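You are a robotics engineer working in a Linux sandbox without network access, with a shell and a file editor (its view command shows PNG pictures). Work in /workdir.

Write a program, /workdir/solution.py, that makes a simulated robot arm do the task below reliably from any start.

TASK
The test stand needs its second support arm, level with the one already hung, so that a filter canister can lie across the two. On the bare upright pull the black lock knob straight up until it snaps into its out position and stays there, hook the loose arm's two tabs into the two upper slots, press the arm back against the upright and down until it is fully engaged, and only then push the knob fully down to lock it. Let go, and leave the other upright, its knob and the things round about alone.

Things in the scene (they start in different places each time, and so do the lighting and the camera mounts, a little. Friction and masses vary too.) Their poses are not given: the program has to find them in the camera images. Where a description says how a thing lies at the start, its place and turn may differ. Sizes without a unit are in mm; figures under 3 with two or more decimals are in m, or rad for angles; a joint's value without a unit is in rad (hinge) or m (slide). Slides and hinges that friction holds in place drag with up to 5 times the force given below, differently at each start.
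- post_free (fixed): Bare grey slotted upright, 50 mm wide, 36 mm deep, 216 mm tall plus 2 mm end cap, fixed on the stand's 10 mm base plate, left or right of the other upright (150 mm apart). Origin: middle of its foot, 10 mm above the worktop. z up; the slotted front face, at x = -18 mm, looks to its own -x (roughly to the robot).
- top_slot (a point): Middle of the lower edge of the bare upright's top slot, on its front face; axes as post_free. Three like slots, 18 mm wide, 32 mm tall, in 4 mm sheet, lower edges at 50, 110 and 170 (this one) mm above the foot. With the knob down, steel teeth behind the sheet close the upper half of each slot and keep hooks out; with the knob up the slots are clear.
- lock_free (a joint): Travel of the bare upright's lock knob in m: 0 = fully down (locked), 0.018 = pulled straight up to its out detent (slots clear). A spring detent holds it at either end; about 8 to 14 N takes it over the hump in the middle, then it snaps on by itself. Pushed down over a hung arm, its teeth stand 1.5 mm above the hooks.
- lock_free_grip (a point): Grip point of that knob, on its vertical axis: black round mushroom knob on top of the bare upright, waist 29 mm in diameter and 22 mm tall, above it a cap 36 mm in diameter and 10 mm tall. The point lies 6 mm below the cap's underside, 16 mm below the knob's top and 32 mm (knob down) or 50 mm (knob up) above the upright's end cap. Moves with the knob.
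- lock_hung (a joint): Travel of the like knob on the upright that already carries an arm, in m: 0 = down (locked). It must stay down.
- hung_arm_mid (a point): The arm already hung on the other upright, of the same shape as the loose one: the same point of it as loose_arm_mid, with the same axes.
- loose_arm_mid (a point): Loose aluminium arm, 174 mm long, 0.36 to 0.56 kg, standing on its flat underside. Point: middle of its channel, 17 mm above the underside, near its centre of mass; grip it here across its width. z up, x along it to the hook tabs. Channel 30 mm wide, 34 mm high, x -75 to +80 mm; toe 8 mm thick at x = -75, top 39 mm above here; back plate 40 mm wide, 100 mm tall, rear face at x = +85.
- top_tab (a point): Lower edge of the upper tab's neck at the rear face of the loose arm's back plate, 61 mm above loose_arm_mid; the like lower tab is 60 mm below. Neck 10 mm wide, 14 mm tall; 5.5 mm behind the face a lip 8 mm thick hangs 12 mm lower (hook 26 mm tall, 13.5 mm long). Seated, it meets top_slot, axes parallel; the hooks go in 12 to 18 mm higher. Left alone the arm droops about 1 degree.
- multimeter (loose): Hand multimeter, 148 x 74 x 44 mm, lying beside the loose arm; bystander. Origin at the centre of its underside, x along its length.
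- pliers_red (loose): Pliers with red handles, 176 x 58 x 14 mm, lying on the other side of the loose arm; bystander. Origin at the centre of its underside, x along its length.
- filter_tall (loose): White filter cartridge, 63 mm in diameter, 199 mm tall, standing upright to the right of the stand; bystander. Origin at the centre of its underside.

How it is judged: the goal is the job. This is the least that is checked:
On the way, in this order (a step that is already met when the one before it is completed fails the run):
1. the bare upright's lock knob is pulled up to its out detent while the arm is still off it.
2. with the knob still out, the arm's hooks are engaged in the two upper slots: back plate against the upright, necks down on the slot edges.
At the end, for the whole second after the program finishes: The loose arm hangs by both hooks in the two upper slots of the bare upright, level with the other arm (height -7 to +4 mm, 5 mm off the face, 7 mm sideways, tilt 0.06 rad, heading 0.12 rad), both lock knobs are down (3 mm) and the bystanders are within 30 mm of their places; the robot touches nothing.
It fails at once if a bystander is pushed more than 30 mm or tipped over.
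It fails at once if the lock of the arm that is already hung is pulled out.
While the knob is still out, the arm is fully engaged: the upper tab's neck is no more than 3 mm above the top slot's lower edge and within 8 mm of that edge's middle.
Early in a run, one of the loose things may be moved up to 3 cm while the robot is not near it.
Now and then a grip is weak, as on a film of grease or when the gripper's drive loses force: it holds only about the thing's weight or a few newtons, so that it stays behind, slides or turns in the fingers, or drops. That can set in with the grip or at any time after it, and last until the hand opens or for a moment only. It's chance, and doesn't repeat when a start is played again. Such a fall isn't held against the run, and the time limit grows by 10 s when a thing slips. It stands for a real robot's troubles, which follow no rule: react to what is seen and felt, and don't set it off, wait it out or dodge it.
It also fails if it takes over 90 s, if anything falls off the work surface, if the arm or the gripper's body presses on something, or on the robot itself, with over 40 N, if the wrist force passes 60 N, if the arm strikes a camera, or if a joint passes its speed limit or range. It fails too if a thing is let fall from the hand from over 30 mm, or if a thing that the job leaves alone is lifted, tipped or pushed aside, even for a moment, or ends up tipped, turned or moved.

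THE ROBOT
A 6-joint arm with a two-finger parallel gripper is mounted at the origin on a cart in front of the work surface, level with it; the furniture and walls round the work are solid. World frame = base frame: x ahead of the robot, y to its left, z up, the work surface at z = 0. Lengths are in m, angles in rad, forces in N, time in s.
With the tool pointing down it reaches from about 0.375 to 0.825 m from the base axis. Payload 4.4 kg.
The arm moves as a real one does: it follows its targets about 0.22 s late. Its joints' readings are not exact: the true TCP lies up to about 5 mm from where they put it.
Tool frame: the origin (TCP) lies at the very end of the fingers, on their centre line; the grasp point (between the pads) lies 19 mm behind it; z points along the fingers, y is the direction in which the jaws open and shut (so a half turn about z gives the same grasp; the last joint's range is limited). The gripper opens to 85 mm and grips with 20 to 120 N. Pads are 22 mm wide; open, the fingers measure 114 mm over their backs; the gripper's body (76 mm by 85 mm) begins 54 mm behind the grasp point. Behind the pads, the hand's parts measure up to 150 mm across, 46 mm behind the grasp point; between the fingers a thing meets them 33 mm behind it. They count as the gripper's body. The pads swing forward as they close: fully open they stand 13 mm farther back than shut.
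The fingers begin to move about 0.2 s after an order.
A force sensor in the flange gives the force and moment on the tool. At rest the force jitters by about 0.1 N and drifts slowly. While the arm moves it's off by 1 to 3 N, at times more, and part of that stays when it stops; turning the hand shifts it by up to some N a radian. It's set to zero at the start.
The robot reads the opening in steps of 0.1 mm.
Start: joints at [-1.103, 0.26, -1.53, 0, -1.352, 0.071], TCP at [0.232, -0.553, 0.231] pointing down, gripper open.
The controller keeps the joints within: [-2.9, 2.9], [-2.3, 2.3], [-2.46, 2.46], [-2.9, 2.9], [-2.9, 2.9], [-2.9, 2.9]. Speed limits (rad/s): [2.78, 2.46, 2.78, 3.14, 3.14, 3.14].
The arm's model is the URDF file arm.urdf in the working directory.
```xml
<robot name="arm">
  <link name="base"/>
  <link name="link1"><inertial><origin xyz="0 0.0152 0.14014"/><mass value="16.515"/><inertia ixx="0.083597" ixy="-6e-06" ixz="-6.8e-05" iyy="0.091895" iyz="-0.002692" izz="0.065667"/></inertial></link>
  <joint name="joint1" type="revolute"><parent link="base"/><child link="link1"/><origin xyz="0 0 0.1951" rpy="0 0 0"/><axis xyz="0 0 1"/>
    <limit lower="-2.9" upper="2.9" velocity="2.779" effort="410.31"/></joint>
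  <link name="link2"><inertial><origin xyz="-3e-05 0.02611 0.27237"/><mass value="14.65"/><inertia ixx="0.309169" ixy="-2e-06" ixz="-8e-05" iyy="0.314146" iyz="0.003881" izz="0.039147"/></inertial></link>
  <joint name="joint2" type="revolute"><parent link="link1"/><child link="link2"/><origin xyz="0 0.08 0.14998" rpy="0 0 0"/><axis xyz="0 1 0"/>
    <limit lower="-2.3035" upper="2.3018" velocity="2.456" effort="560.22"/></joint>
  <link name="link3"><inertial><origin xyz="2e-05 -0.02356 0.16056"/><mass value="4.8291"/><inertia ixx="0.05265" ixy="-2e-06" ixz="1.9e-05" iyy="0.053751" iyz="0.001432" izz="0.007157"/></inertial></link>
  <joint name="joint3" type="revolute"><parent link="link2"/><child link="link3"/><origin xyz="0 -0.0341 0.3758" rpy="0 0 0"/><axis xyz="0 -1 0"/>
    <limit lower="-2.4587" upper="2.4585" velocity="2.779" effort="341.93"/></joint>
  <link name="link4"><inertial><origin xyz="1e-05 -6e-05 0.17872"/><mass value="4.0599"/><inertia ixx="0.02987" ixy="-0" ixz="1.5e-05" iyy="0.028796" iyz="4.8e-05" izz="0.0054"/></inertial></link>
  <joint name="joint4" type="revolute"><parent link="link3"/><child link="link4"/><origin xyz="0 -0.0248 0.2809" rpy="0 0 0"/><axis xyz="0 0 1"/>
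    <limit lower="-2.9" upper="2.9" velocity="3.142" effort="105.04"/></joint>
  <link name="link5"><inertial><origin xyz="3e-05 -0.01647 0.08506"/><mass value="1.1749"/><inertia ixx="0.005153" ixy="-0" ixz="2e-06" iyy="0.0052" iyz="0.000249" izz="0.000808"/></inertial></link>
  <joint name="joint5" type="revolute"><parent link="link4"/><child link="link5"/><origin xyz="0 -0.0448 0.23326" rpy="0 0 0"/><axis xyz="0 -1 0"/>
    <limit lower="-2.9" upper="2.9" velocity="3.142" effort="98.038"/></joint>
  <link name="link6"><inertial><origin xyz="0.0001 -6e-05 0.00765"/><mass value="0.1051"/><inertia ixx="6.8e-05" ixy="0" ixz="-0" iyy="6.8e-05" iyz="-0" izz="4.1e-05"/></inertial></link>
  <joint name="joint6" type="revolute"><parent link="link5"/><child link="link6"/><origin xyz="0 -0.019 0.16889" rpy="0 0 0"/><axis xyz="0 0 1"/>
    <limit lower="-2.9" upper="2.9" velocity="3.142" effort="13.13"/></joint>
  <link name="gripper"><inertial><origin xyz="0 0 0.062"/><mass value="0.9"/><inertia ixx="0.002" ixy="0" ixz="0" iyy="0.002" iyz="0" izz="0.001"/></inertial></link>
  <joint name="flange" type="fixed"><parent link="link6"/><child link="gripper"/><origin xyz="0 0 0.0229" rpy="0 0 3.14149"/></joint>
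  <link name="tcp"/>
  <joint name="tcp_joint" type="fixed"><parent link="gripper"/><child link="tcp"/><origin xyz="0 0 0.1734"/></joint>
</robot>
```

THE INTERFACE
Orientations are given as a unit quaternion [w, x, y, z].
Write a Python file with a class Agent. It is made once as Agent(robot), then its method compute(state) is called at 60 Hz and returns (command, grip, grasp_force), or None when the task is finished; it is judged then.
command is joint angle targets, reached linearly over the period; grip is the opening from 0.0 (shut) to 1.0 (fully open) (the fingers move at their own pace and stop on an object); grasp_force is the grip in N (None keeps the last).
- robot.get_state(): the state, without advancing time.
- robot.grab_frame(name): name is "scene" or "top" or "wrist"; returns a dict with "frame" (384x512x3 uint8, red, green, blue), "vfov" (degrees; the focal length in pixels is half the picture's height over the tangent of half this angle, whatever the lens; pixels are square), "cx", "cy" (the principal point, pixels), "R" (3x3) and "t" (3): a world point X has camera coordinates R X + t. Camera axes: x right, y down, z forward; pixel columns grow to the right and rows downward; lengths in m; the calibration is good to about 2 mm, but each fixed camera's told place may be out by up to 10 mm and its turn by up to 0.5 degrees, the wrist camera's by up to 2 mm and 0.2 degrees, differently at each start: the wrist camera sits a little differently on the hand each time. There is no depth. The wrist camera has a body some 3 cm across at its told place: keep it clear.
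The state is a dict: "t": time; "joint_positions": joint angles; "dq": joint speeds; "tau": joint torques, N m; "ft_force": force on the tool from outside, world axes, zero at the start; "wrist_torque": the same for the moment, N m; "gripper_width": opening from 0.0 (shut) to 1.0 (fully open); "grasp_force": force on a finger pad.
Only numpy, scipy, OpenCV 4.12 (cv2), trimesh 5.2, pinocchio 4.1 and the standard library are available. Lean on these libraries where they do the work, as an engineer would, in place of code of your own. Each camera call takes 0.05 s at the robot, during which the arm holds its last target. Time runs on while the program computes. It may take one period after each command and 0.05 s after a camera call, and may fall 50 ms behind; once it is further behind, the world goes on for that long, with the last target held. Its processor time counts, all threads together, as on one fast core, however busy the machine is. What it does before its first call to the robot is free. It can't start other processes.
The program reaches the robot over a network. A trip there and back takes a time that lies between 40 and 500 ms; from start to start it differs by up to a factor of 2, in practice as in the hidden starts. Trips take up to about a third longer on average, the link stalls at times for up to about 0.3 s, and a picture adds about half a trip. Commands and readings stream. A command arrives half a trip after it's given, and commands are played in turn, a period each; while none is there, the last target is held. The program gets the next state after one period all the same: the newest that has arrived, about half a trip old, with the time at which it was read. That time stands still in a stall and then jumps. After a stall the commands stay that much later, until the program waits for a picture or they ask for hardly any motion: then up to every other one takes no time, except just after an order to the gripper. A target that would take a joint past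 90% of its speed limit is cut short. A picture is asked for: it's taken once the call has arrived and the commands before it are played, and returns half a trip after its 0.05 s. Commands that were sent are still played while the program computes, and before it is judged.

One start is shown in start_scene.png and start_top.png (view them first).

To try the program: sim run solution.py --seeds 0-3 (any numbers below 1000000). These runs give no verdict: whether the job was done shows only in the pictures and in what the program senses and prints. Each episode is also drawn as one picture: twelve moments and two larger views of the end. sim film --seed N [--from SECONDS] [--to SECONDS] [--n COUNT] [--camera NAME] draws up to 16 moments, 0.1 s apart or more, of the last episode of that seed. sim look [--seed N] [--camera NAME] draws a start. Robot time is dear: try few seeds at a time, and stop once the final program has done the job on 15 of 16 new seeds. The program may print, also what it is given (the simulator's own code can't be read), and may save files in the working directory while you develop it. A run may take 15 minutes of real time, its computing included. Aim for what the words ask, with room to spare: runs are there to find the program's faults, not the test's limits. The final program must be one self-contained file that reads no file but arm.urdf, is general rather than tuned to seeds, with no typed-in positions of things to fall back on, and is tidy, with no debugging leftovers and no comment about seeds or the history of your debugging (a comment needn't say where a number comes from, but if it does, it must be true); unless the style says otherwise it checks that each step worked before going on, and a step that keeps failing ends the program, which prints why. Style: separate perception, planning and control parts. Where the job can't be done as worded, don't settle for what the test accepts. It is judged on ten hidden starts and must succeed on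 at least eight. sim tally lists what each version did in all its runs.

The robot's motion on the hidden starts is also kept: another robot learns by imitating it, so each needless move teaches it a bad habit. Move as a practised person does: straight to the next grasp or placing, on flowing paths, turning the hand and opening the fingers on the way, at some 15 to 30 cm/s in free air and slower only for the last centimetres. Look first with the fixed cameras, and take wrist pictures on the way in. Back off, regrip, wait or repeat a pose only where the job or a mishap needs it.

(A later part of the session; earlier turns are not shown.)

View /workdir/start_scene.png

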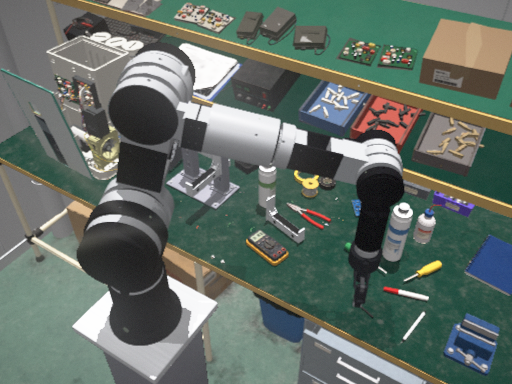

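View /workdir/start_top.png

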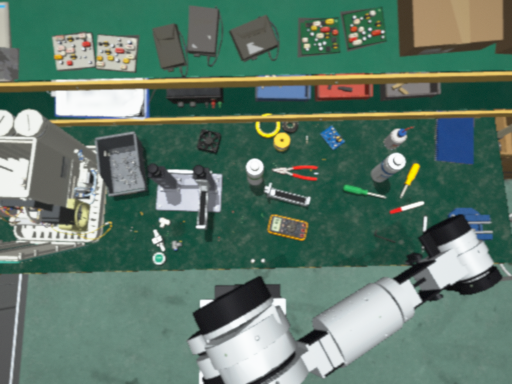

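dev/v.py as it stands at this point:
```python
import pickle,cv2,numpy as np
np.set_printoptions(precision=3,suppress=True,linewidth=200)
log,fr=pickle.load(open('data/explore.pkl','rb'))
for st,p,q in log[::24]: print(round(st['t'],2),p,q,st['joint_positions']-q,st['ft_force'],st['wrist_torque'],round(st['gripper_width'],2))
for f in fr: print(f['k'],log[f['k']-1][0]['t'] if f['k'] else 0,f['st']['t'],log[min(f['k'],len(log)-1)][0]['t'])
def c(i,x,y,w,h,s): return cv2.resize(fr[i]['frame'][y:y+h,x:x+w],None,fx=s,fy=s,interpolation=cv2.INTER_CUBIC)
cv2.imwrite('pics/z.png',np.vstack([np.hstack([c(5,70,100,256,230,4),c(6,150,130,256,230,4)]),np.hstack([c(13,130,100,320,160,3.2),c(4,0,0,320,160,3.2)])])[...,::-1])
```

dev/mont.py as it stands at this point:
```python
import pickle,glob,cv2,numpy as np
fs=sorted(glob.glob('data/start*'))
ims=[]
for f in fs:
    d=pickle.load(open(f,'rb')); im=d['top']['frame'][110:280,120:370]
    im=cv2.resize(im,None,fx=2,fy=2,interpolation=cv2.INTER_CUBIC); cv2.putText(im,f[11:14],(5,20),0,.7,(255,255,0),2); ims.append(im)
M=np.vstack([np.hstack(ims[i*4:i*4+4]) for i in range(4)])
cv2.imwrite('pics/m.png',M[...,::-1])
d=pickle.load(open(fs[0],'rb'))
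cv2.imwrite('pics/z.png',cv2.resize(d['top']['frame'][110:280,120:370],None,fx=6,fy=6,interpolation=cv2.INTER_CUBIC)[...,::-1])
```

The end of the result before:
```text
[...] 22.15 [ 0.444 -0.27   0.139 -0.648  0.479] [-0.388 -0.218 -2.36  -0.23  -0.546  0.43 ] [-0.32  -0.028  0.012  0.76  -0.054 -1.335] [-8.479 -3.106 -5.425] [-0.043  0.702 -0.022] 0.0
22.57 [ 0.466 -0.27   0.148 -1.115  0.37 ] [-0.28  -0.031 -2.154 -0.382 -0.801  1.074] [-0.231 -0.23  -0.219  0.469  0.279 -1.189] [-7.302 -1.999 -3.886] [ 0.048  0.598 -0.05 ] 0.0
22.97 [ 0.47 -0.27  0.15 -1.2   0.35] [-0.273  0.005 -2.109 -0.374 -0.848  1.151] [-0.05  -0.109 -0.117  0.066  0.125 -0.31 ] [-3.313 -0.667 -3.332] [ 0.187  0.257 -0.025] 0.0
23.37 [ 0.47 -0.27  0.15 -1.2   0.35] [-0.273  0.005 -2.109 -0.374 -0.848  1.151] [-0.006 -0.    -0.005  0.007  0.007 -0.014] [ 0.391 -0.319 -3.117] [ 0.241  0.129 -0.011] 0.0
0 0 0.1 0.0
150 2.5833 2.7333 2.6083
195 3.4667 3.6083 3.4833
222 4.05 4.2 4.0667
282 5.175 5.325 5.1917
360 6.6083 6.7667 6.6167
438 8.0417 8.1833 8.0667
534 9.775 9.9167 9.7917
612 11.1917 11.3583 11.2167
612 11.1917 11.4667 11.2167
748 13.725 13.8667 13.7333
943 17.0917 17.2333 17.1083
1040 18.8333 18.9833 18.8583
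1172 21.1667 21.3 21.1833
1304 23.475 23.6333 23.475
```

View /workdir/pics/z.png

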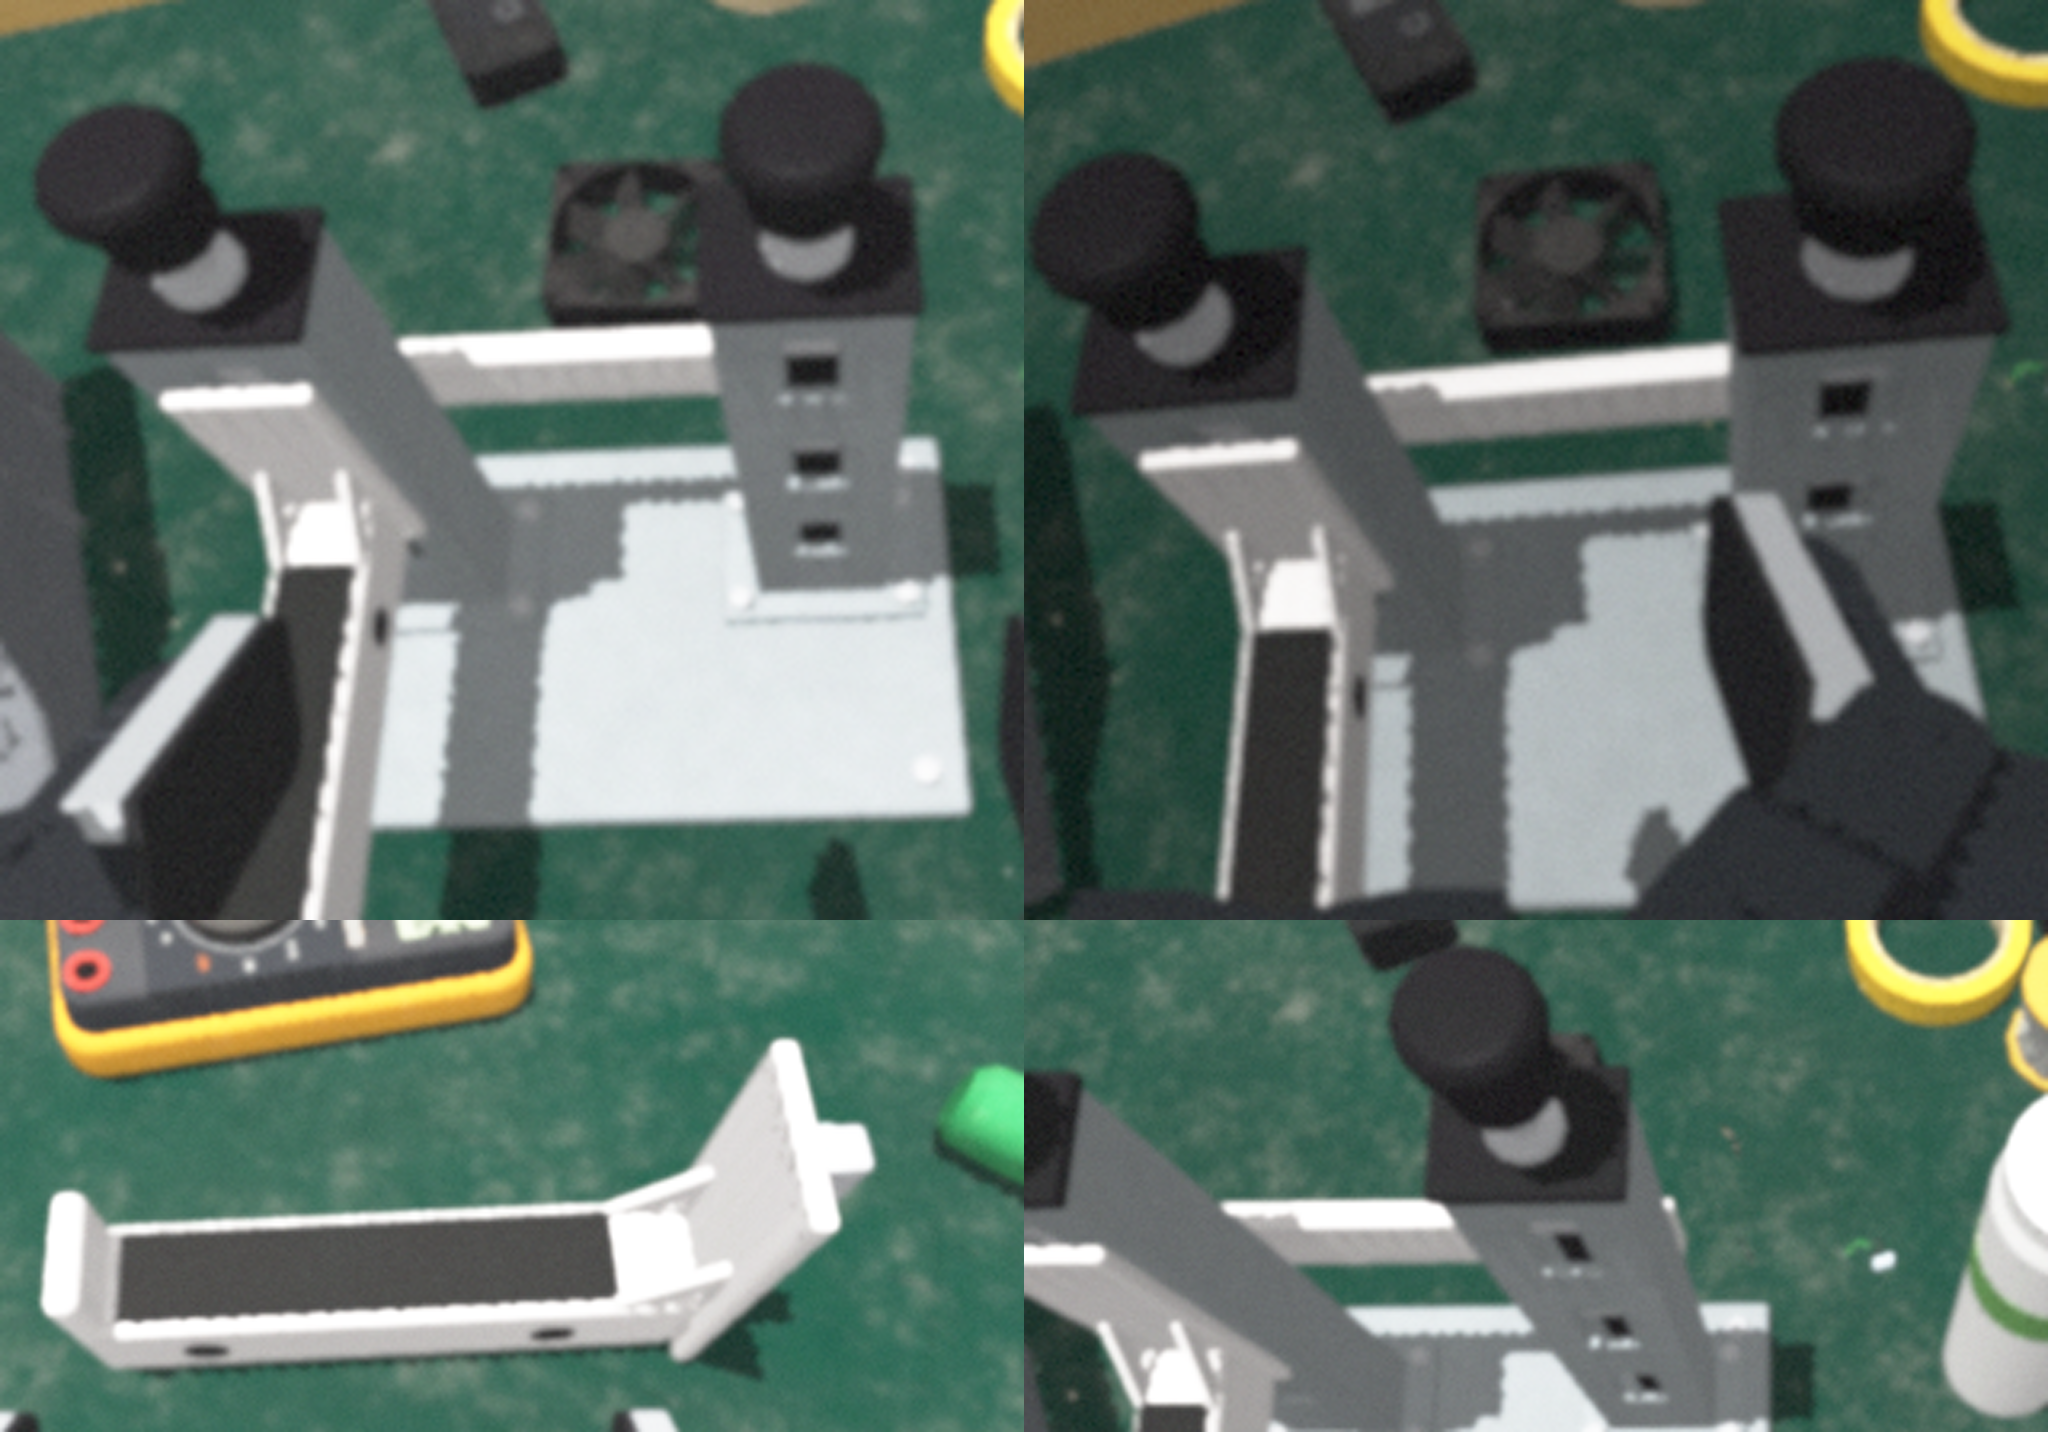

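```bash
cd /workdir; cat > dev/perc.py <<'E'
import itertools, cv2, numpy as np, pinocchio as pin
from scipy.spatial import ConvexHull
from scipy.spatial.transform import Rotation

MAT, ALU, BLACK, STEEL, PLATE = range(5)
COLOURS = np.array([[40, 95], [205, 205], [45, 43], [105, 110], [190, 200]], float)

def placed(x=0., y=0., z=0., yaw=0., pitch=0., roll=0.):
    return pin.SE3(pin.rpy.rpyToMatrix(roll, pitch, yaw), np.array([x, y, z], float))

def apply(pose, points):
    return points @ pose.rotation.T + pose.translation

def box(x, y, z):
    return np.array(list(itertools.product(x, y, z))) / 1000

def drum(y, radius, z):
    a = np.linspace(0, 2*np.pi, 16, endpoint=False)
    return np.array([(radius*np.cos(t), y + radius*np.sin(t), h) for t in a for h in z]) / 1000

class Model:
    def __init__(self, solids, spacing):
        planes, self.starts, self.materials, points, tangents, flanks = [], [], [], [], [], []
        for corners, material in solids:
            hull = ConvexHull(corners)
            self.starts.append(sum(map(len, planes)))
            planes.append(np.unique(hull.equations.round(6), axis=0))
            self.materials.append(material)
            for i, neighbours in enumerate(hull.neighbors):
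                for k, j in enumerate(neighbours):
                    normals = hull.equations[[i, j], :3]
                    if j < i or normals[0] @ normals[1] > 0.999:
                        continue
                    a, b = corners[np.delete(hull.simplices[i], k)]
                    length = np.linalg.norm(b - a)
                    n = max(1, round(length / spacing))
                    points += [a + (b - a) * (s + .5) / n for s in range(n)]
                    tangents += [(b - a) / length] * n
                    flanks += [normals] * n
        self.planes = np.vstack(planes).astype(np.float32)
        self.materials = np.array(self.materials)
        self.points, self.tangents, self.flanks = map(np.array, (points, tangents, flanks))

    def cast(self, eye, rays):
        slope = self.planes[:, :3] @ rays.T.astype(np.float32) + np.float32(1e-12)
        t = -(self.planes @ np.float32([*eye, 1]))[:, None] / slope
        enter = np.maximum.reduceat(np.where(slope < 0, t, 0), self.starts)
        leave = np.minimum.reduceat(np.where(slope < 0, np.inf, t), self.starts)
        enter[enter > leave] = np.inf
        depth = enter.min(0)
        return depth, np.where(np.isfinite(depth), self.materials[enter.argmin(0)], MAT)

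    def outline(self, eye, focal):
        rays = self.points - eye
        facing = np.einsum('nfi,ni->nf', self.flanks, rays)
        rim = facing[:, 0] * facing[:, 1] < 0
        points, tangents, rays = self.points[rim], self.tangents[rim], rays[rim]
        side = np.cross(rays, tangents)
        reach = np.linalg.norm(rays, axis=1, keepdims=True)
        side *= 0.7 * reach / focal / (np.linalg.norm(side, axis=1, keepdims=True) + 1e-12)
        depth, material = self.cast(eye, np.vstack([rays, rays + side, rays - side]))
        n = len(points)
        ahead, behind = material[n:2*n], material[2*n:]
        keep = (depth[:n] > 1 - 0.0007 / reach[:, 0]) & (ahead != behind)
        step = COLOURS[ahead] - COLOURS[behind]
        size = np.linalg.norm(step, axis=1)
        keep &= size > 40
        return points[keep], side[keep], step[keep] / size[keep, None]

class View:
    def __init__(self, shot, k1=0.):
        self.rgb = shot['frame']
        h, w = self.rgb.shape[:2]
        self.focal = h / 2 / np.tan(np.radians(shot['vfov']) / 2)
        self.centre = np.array([shot['cx'], shot['cy']])
        self.from_world = pin.SE3(np.array(shot['R'], float), np.array(shot['t'], float))
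        self.k1 = k1
        self.rg = self.rgb[..., :2].astype(np.float32)
        self.free = np.zeros((h, w), bool); self.free[3:-3, 3:-3] = True
    def pixels(self, c):
        n = c[..., :2] / np.maximum(c[..., 2:], 1e-3)
        return self.centre + self.focal * n * (1 + self.k1*(n**2).sum(-1, keepdims=True))
    def sees(self, uv):
        h, w = self.free.shape
        return self.free[np.clip(uv[..., 1], 0, h-1).astype(int), np.clip(uv[..., 0], 0, w-1).astype(int)]

def edges(model, view, pose):
    T = view.from_world * pose
    p, side, col = model.outline(T.inverse().translation, view.focal)
    uv = view.pixels(apply(T, p))
    ok = view.sees(uv) & (apply(T,p)[:,2]>.03)
    p, side, col, uv = p[ok], side[ok], col[ok], uv[ok]
    n = view.pixels(apply(T, p + side)) - uv
    tan = view.pixels(apply(T, p + np.cross(side, p - T.inverse().translation))) - uv
    m = np.c_[-tan[:,1], tan[:,0]]; m /= np.linalg.norm(m,axis=1,keepdims=True)+1e-12
    m *= np.sign((m*n).sum(1))[:,None]
    return p, uv, m, col

def measure(view, uv, n, col, reach):
    s = np.arange(-reach-1, reach+1.01, .5)
    grid = (uv[:, None] + s[:, None]*n[:, None]).astype(np.float32)
    prof = (cv2.remap(view.rg, grid, None, cv2.INTER_LINEAR, borderMode=cv2.BORDER_REPLICATE) * col[:, None]).sum(2)
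    g = prof[:, 3:] - prof[:, :-3]; s = (s[3:]+s[:-3])/2
    k = (g*np.exp(-.5*(s/reach)**2)).argmax(1); ok=(k>0)&(k<len(s)-1); k=np.clip(k,1,len(s)-2)
    i = np.arange(len(k)); a,b,c = g[i,k-1],g[i,k],g[i,k+1]
    off = s[k] + .5*np.clip(.5*(a-c)/np.minimum(a-2*b+c,-1e-6),-1,1)
    return off, ok&(b>10), b
E
cat > dev/calib.py <<'E'
import sys,pickle;sys.path.insert(0,'dev')
from perc import *
from scipy.optimize import least_squares
np.set_printoptions(precision=4,suppress=True,linewidth=200)
DIM=dict(l0=-66,l1=52,lw=12,lz=18,g0=52,gz=40,px0=-112,px1=37,py=120,cx=19,cy=26,b1=26,bz0=100,bz1=125,by=100,kr=18,kz=274.5,toe=-67,fz=14)
def arm(d):
    s=[(box((-75,80),(-15,15),(-17,17)),ALU),(box((-75,d['toe']),(-15,15),(17,39)),ALU),(box((80,85),(-20,20),(-17,83)),ALU),
       (box((d['l0'],d['l1']),(-d['lw'],d['lw']),(17,d['lz'])),BLACK)]
    for z in (1,61): s+=[(box((85,98.5),(-5,5),(z,z+14)),ALU),(box((90.5,98.5),(-5,5),(z-12,z)),ALU)]
    for y in (-15,12): s.append((np.array([(x,y+k,z) for x,z in((d['g0'],17),(80,17),(80,d['gz'])) for k in (0,3)])/1000,ALU))
    return s
def stand(d,side,droop=.017):
    s=[(box((d['px0'],d['px1']),(-d['py'],d['py']),(0,10)),PLATE),(box((18,d['b1']),(-d['by'],d['by']),(d['bz0'],d['bz1'])),ALU)]
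    for y in(-75,75):
        s+=[(box((-18,18),(y-25,y+25),(10,226)),STEEL),(box((-d['cx'],d['cx']),(y-d['cy'],y+d['cy']),(226,228)),BLACK),
            (drum(y,14.5,(244,266)),BLACK),(drum(y,d['kr'],(266,d['kz'])),BLACK)]
    T=placed(-.018,-side*.075,.18,pitch=-droop)*placed(-.085,0,-.061)
    return s+[(apply(T,c),m) for c,m in arm(d)]
def draw(model,view,pose,S=3):
    im=cv2.resize(view.rgb,None,fx=S,fy=S,interpolation=cv2.INTER_CUBIC)
    p,uv,n,col=edges(model,view,pose);off,ok,b=measure(view,uv,n,col,2)
    for q,o,k in zip(uv,off,ok): cv2.circle(im,tuple(((q+.5)*S-.5).round().astype(int)),2,(0,255,0) if k and abs(o)<.7 else (255,255,0) if k else (255,0,0),-1)
    return im
def jac(view,pose,p,n):
    T=view.from_world*pose;u0=view.pixels(apply(T,p))
    return np.stack([((view.pixels(apply(T*pin.exp6(1e-5*e),p))-u0)*n).sum(1)/1e-5 for e in np.eye(6)],1)
def fit(model,view,pose,sig,reaches=(16,12,8,5,3,2,2)):
    p0=pose
    for r in reaches:
        p,uv,n,col=edges(model,view,pose);off,ok,b=measure(view,uv,n,col,r);J=jac(view,pose,p,n);x=np.zeros(6)
        for it in range(5):
            w=ok/(1+((off-J@x)/(r/4))**2)**2
            x=np.linalg.solve(J.T@(J*w[:,None])+np.diag(1/sig**2),J.T@(w*off)-pin.log6(p0.actInv(pose)).vector/sig**2)
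        pose=pose*pin.exp6(x)
    return pose,np.mean(ok&(abs(off)<.8))
if __name__=='__main__':
    log,fr=pickle.load(open('data/explore.pkl','rb'))
    V=[View(f) for f in fr]
    for v in V[1:]:
        v.free[250:,:150]=0;v.free[250:,315:]=0;v.free[345:]=0
    Ms=Model(stand(DIM,-1),.005);Ma=Model(arm(DIM),.003);sig=np.array([.02,.02,.005,.01,.01,.1]);ims=[]
    for i in (4,5,6,7,8,10):
        P,q=fit(Ms,V[i],placed(.6195,.1485,0,-.22),sig);print(i,P.translation,pin.rpy.matrixToRpy(P.rotation),q);ims.append(draw(Ms,V[i],P,2))
    for i in (1,12,13):
        P,q=fit(Ma,V[i],placed(.462,-.26,.017,-1.2),sig);print(i,P.translation,pin.rpy.matrixToRpy(P.rotation),q);ims.append(draw(Ma,V[i],P,2))
    cv2.imwrite('pics/m.png',np.vstack([np.hstack(ims[i*3:i*3+3]) for i in range(3)])[...,::-1])
E
python dev/calib.py
```

View /workdir/pics/m.png

```text
4 [ 0.6252  0.1594 -0.0013] [ 0.0151 -0.0275 -0.239 ] 0.32563025210084034
5 [ 0.628   0.1563 -0.0014] [ 0.011  -0.0522 -0.2015] 0.4722222222222222
6 [0.6176 0.1556 0.0008] [-0.0001 -0.0121 -0.2112] 0.4
7 [0.624  0.1556 0.0046] [ 0.0016 -0.0409 -0.2304] 0.38221153846153844
8 [0.6258 0.1513 0.0074] [-0.0101 -0.0541 -0.2033] 0.5480769230769231
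10 [0.6243 0.154  0.0075] [-0.01   -0.0067 -0.1982] 0.3175355450236967
1 [ 0.4599 -0.2528  0.0231] [ 0.003  0.001 -1.219] 0.7550432276657061
12 [ 0.4604 -0.2533  0.0184] [ 0.0043  0.0013 -1.2199] 0.7756410256410257
13 [ 0.462  -0.2583  0.0163] [-0.0002 -0.0006 -1.2151] 0.6730158730158731
```

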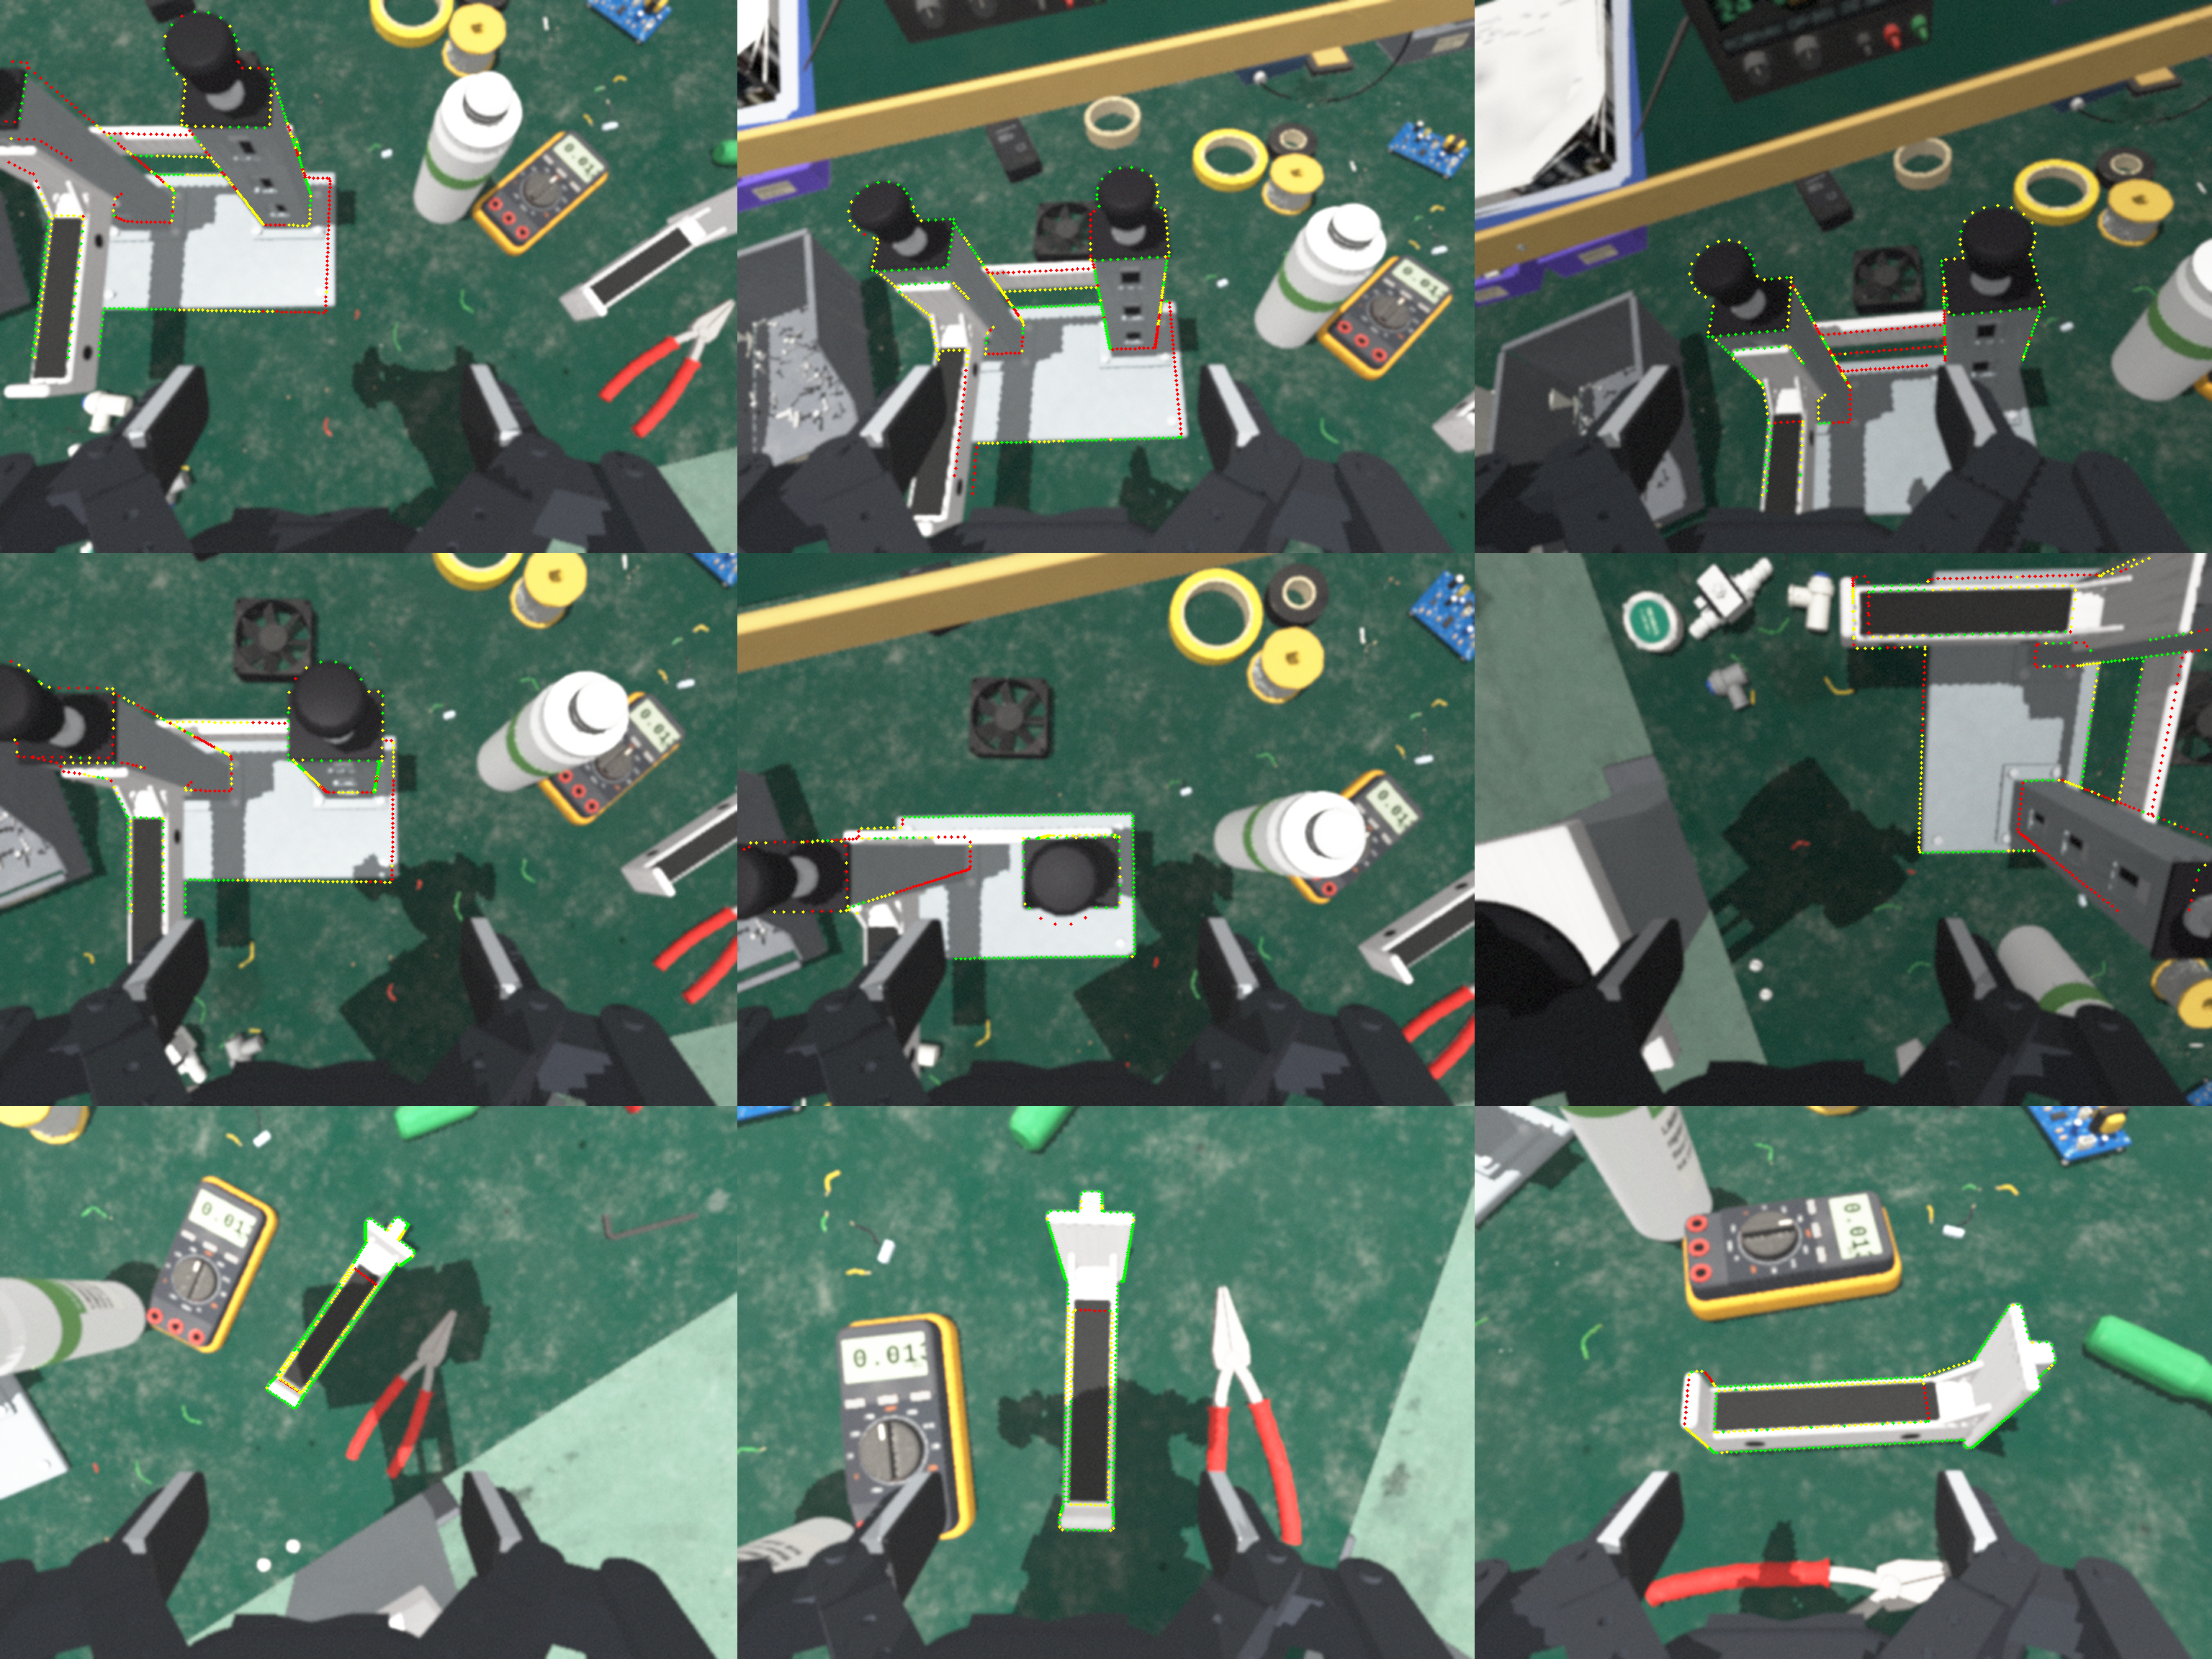

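```bash
cd /workdir; python - <<'E'
s=open('dev/perc.py').read()
s=s.replace("        for corners, material in solids:\n","        self.src=[];base=0\n        for corners, material in solids:\n")
s=s.replace("                    flanks += [normals] * n\n","                    flanks += [normals] * n\n                    ia,ib=base+np.delete(hull.simplices[i], k); self.src+=[(ia,ib,(s+.5)/n) for s in range(n)]\n            base+=len(corners)\n")
s=s.replace("        return points[keep], side[keep]","        self.last=np.array(self.src)[rim][keep]\n        return points[keep], side[keep]")
s=s.replace("    p, side, col, uv = p[ok]","    model.last=model.last[ok]\n    p, side, col, uv = p[ok]")
open('dev/perc.py','w').write(s)
E
cat > dev/lines.py <<'E'
import sys,pickle;sys.path.insert(0,'dev')
from perc import *
from scipy.optimize import minimize_scalar
log,fr=pickle.load(open('data/explore.pkl','rb'))
def line(f,a,b,ch):
    v=View(f);a=np.array(a,float);b=np.array(b,float);t=(b-a)/np.linalg.norm(b-a);n=np.array([-t[1],t[0]])
    uv=a+(b-a)*np.linspace(0,1,150)[:,None]
    off,ok,g=measure(v,uv,np.tile(n,(150,1)),np.tile(ch,(150,1)),6);P=(uv+off[:,None]*n)[ok]
    def cost(k):
        x=(P-v.centre)/v.focal;u=x.copy()
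        for _ in range(8):u=x/(1+k*(u**2).sum(1,keepdims=True))
        s=u@t;r=u@n;w=np.ones(len(s))
        for _ in range(5): e=(r-np.polyval(np.polyfit(s,r,1,w=w),s))*v.focal;w=1/(1+(e/.4)**2)
        return np.mean(np.minimum(abs(e),1))
    r=minimize_scalar(cost,bounds=(-.2,.2));print(ok.sum(),r.x,r.fun,cost(0))
line(fr[5],(150,84),(505,16),[-1,0]);line(fr[6],(130,147),(505,62),[-1,0]);line(fr[6],(150,114),(505,37),[1,0]);line(fr[8],(3,41),(200,3),[1,0]);line(fr[10],(5,8),(130,250),[-1,0])
E
python dev/lines.py
cat > dev/bundle.py <<'E'
from calib import *
log,fr=pickle.load(open('data/explore.pkl','rb'))
V=[View(f) for f in fr]
for v in V[1:]: v.free[250:,:150]=0;v.free[250:,315:]=0;v.free[345:]=0
d=dict(DIM);d.update(l1=57,lw=12.5,bz0=110,bz1=140,py=123,g0=56,b1=28);del d['fz'];keys=list(d);D0=np.array([d[k] for k in keys],float)
obj=[placed(.6215,.154,0,-.215),placed(.4604,-.2533,.017,-1.22)]
views=[(0,i) for i in(3,4,5,6,7,8,10)]+[(1,i) for i in(1,2,3,11,12,13)]
poses=[obj[o] for o,i in views];k1=0.;nd=len(keys);cam=np.zeros(6);drop=.017;bias=0
mk=[lambda d,dr:stand(d,-1,dr),lambda d,dr:arm(d)]
cor=lambda s:np.vstack([c for c,m in s])
for it,r in enumerate([10,10,8,8,6,6,5,4,4,3,3,3,2,2,2,2,2]):
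    M=[Model(mk[0](d,drop),.004),Model(mk[1](d,drop),.003)]
    dC=[[cor(f({**d,k:d[k]+1},drop))-cor(f(d,drop)) for k in keys]+[cor(f(d,drop+.001))-cor(f(d,drop))] for f in mk]
    N=nd+3+6*len(views);Js=[];offs=[];Q=[]
    for j,(o,i) in enumerate(views):
        v=V[i];v.k1=k1;p,uv,n,col=edges(M[o],v,poses[j]);src=M[o].last;off,ok,b=measure(v,uv,n,col,r)
        J=np.zeros((len(p),N));J6=jac(v,poses[j],p,n);J[:,nd+3+6*j:nd+9+6*j]=J6
        ia,ib,f=src[:,0].astype(int),src[:,1].astype(int),src[:,2:]
        for k in range(nd+1): J[:,k]=(J6[:,:3]*(dC[o][k][ia]*(1-f)+dC[o][k][ib]*f)).sum(1)
        x=(uv-v.centre)/v.focal;J[:,nd+1]=v.focal*(x*n).sum(1)*(x**2).sum(1)
        J[:,nd+2]=-np.sign(col.sum(1))*np.minimum(b,100)/100;off=off-bias*J[:,nd+2]
        Js.append(J[ok]);offs.append(off[ok]);Q.append(np.mean(ok&(abs(off)<.7)))
    J=np.vstack(Js);off=np.concatenate(offs)
    sig=np.r_[[5]*nd,10,.1,.3,np.tile([.005,.005,.003,.003,.003,.01],len(views))]
    x0=np.r_[np.array([d[k] for k in keys])-D0,0,k1,bias,np.concatenate([pin.log6(obj[o].actInv(P)).vector for P,(o,i) in zip(poses,views)])]
    x=np.zeros(N)
    for _ in range(6):
        w=1/(1+((off-J@x)/(r/3))**2)**2
        x=np.linalg.solve(J.T@(J*w[:,None])+np.diag(1/sig**2),J.T@(w*off)-x0/sig**2)
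    for k,dx in zip(keys,x): d[k]+=dx
    drop+=x[nd]*.001;k1+=x[nd+1];bias+=x[nd+2];poses=[P*pin.exp6(x[nd+3+6*j:nd+9+6*j]) for j,P in enumerate(poses)]
print({k:round(float(v),1) for k,v in d.items()},drop,k1,bias)
ims=[]
for P,(o,i),q in zip(poses,views,Q):
    print(o,i,P.translation,pin.rpy.matrixToRpy(P.rotation),round(q,2))
    if (o,i) in [(0,4),(0,5),(0,6),(0,7),(0,8),(0,10),(1,1),(1,12),(1,13)]: ims.append(draw(M[o],V[i],P,2))
cv2.imwrite('pics/m.png',np.vstack([np.hstack(ims[i*3:i*3+3]) for i in range(3)])[...,::-1])
E
python dev/bundle.py
```

View /workdir/pics/m.png

```text
126 0.005832637057251434 0.25776124250740007 0.27257880343869945
87 -0.03473444115557167 0.846534018584097 0.8648884793248892
44 0.19999375770533404 0.7730345821849344 0.8314401045833155
149 -0.003851999197042491 0.09674964425523201 0.09882776997672307
2 -0.10672443623538391 0.0 3.3728407872452824e-14
{'l0': -64.2, 'l1': 58.6, 'lw': 11.3, 'lz': 18.3, 'g0': 59.4, 'gz': 38.3, 'px0': -99.6, 'px1': 48.4, 'py': 124.4, 'cx': 19.9, 'cy': 26.8, 'b1': 40.0, 'bz0': 117.3, 'bz1': 125.1, 'by': 96.5, 'kr': 17.5, 'kz': 272.9, 'toe': -69.0} -0.006374105550385839 0.00036120363522713293 0.26219262304581503
0 3 [0.6149 0.1596 0.0016] [ 0.0058 -0.002  -0.2054] 0.66
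0 4 [0.615  0.1591 0.0007] [ 0.006  -0.0024 -0.2053] 0.83
0 5 [0.6156 0.157  0.0001] [ 0.0028 -0.0029 -0.2082] 0.8
0 6 [0.6162 0.1563 0.0005] [ 0.002  -0.0028 -0.2082] 0.79
0 7 [0.6146 0.1586 0.0017] [ 0.0045 -0.001  -0.2062] 0.82
0 8 [0.6149 0.1578 0.0024] [ 0.004  -0.0015 -0.2058] 0.81
0 10 [0.617  0.1566 0.0015] [ 0.0031 -0.0022 -0.2065] 0.73
1 1 [ 0.4601 -0.2531  0.0212] [ 0.0008 -0.0001 -1.2203] 0.97
1 2 [ 0.4599 -0.2531  0.0177] [ 0.0029 -0.0002 -1.2162] 0.99
1 3 [ 0.4599 -0.2553  0.0143] [-0.      0.0008 -1.2188] 0.82
1 11 [ 0.4605 -0.2531  0.0153] [-0.0004  0.0002 -1.2193] 0.88
1 12 [ 0.4605 -0.2534  0.018 ] [ 0.0021  0.0004 -1.2208] 0.95
1 13 [ 0.4618 -0.2581  0.0165] [ 0.0017  0.0006 -1.2148] 0.85
```

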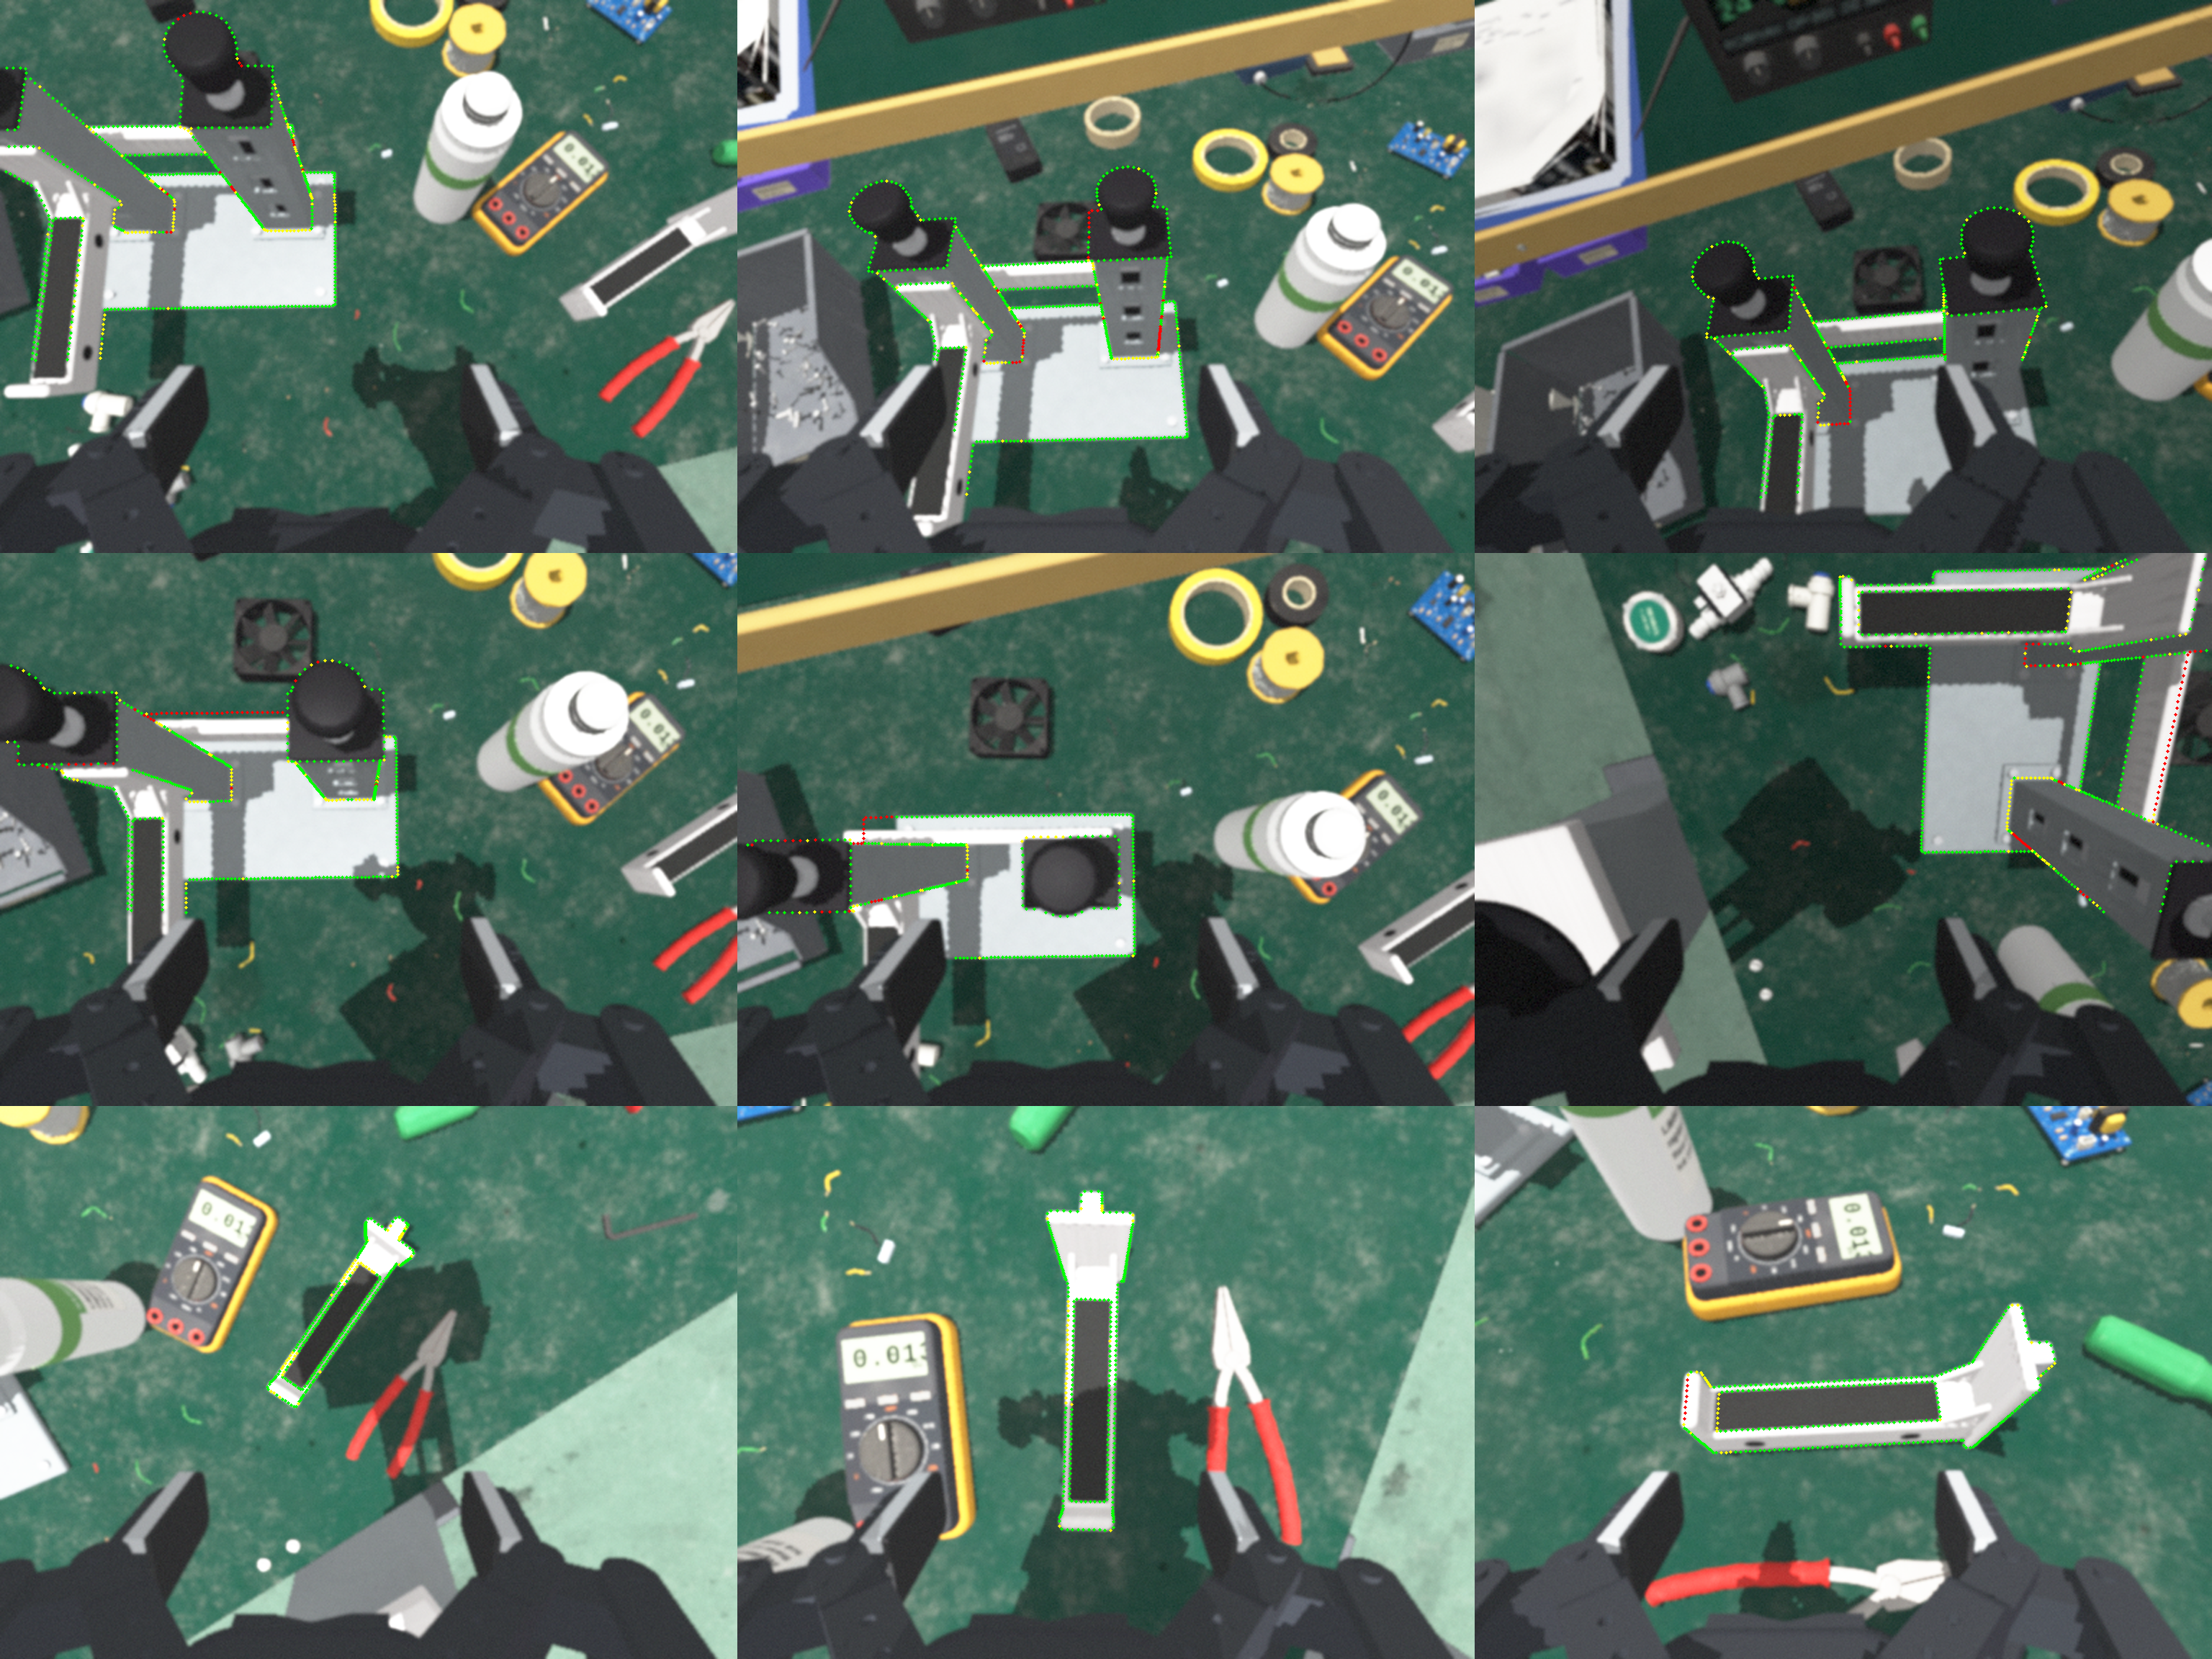

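```bash
cd /workdir; python - <<'E'
s=open('dev/calib.py').read()
s=s.replace("toe=-67,fz=14)","toe=-67,fz=14,t0=-75,tw=15,tz=39,pz=83,pf=80)").replace("box((-75,d['toe']),(-15,15),(17,39))","box((d['t0'],d['toe']),(-d['tw'],d['tw']),(-17,d['tz']))").replace("box((80,85),(-20,20),(-17,83))","box((d['pf'],85),(-20,20),(-17,d['pz']))")
s=s.replace("(10,226)),STEEL),","(10,226)),STEEL),(box((-28,28),(y-37,y+37),(10,d['fz'])),PLATE),")
open('dev/calib.py','w').write(s)
s=open('dev/bundle.py').read()
s=s.replace("d.update(l1=57,lw=12.5,bz0=110,bz1=140,py=123,g0=56,b1=28);del d['fz']","d.update(l1=59,l0=-65,lw=11.5,bz0=117,bz1=142,py=125,g0=59,b1=26,px0=-100,px1=49,cx=20,cy=27,kz=273)").replace("placed(.6215,.154,0,-.215)","placed(.6155,.158,0,-.207)").replace("[10,10,8,8,6,6,5,4,4,3,3,3,2,2,2,2,2]","[6,5,4,4,3,3,3,2,2,2,2,2]").replace("drop=.017","drop=0.")
open('dev/bundle.py','w').write(s)
E
python dev/bundle.py
```

```text
{'l0': -65.1, 'l1': 59.0, 'lw': 11.4, 'lz': 18.2, 'g0': 60.3, 'gz': 38.3, 'px0': -99.0, 'px1': 48.9, 'py': 124.3, 'cx': 19.9, 'cy': 26.9, 'b1': 28.7, 'bz0': 118.1, 'bz1': 144.6, 'by': 99.9, 'kr': 17.5, 'kz': 272.8, 'toe': -69.3, 'fz': 13.9, 't0': -75.0, 'tw': 14.7, 'tz': 41.9, 'pz': 83.3, 'pf': 80.6} -0.003732976748366125 0.0006618739231336189 0.351059839606431
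0 3 [0.6142 0.1592 0.0018] [ 0.0044 -0.0003 -0.205 ] 0.77
0 4 [0.6145 0.159  0.0008] [ 0.0056 -0.0007 -0.2055] 0.9
0 5 [0.6151 0.1572 0.0001] [ 0.0028 -0.0009 -0.2078] 0.85
0 6 [0.6158 0.1564 0.0005] [ 0.002  -0.0014 -0.2079] 0.85
0 7 [0.6141 0.1586 0.0018] [ 0.0042  0.0008 -0.2063] 0.89
0 8 [0.6146 0.1579 0.0025] [ 0.0041 -0.0003 -0.2065] 0.85
0 10 [0.6166 0.1567 0.0011] [ 0.003  -0.0006 -0.2066] 0.83
1 1 [ 0.4601 -0.253   0.0191] [ 0.0007 -0.     -1.2196] 0.98
1 2 [ 0.46   -0.2534  0.0162] [ 0.0026 -0.0002 -1.2169] 0.98
1 3 [ 0.4598 -0.2546  0.0147] [ 0.      0.0007 -1.2198] 0.84
1 11 [ 0.4605 -0.253   0.0149] [-0.      0.0004 -1.2202] 0.85
1 12 [ 0.4607 -0.2537  0.0166] [ 0.0027  0.0006 -1.2201] 0.95
1 13 [ 0.4615 -0.2577  0.0169] [ 0.0012 -0.0003 -1.2159] 0.88
```

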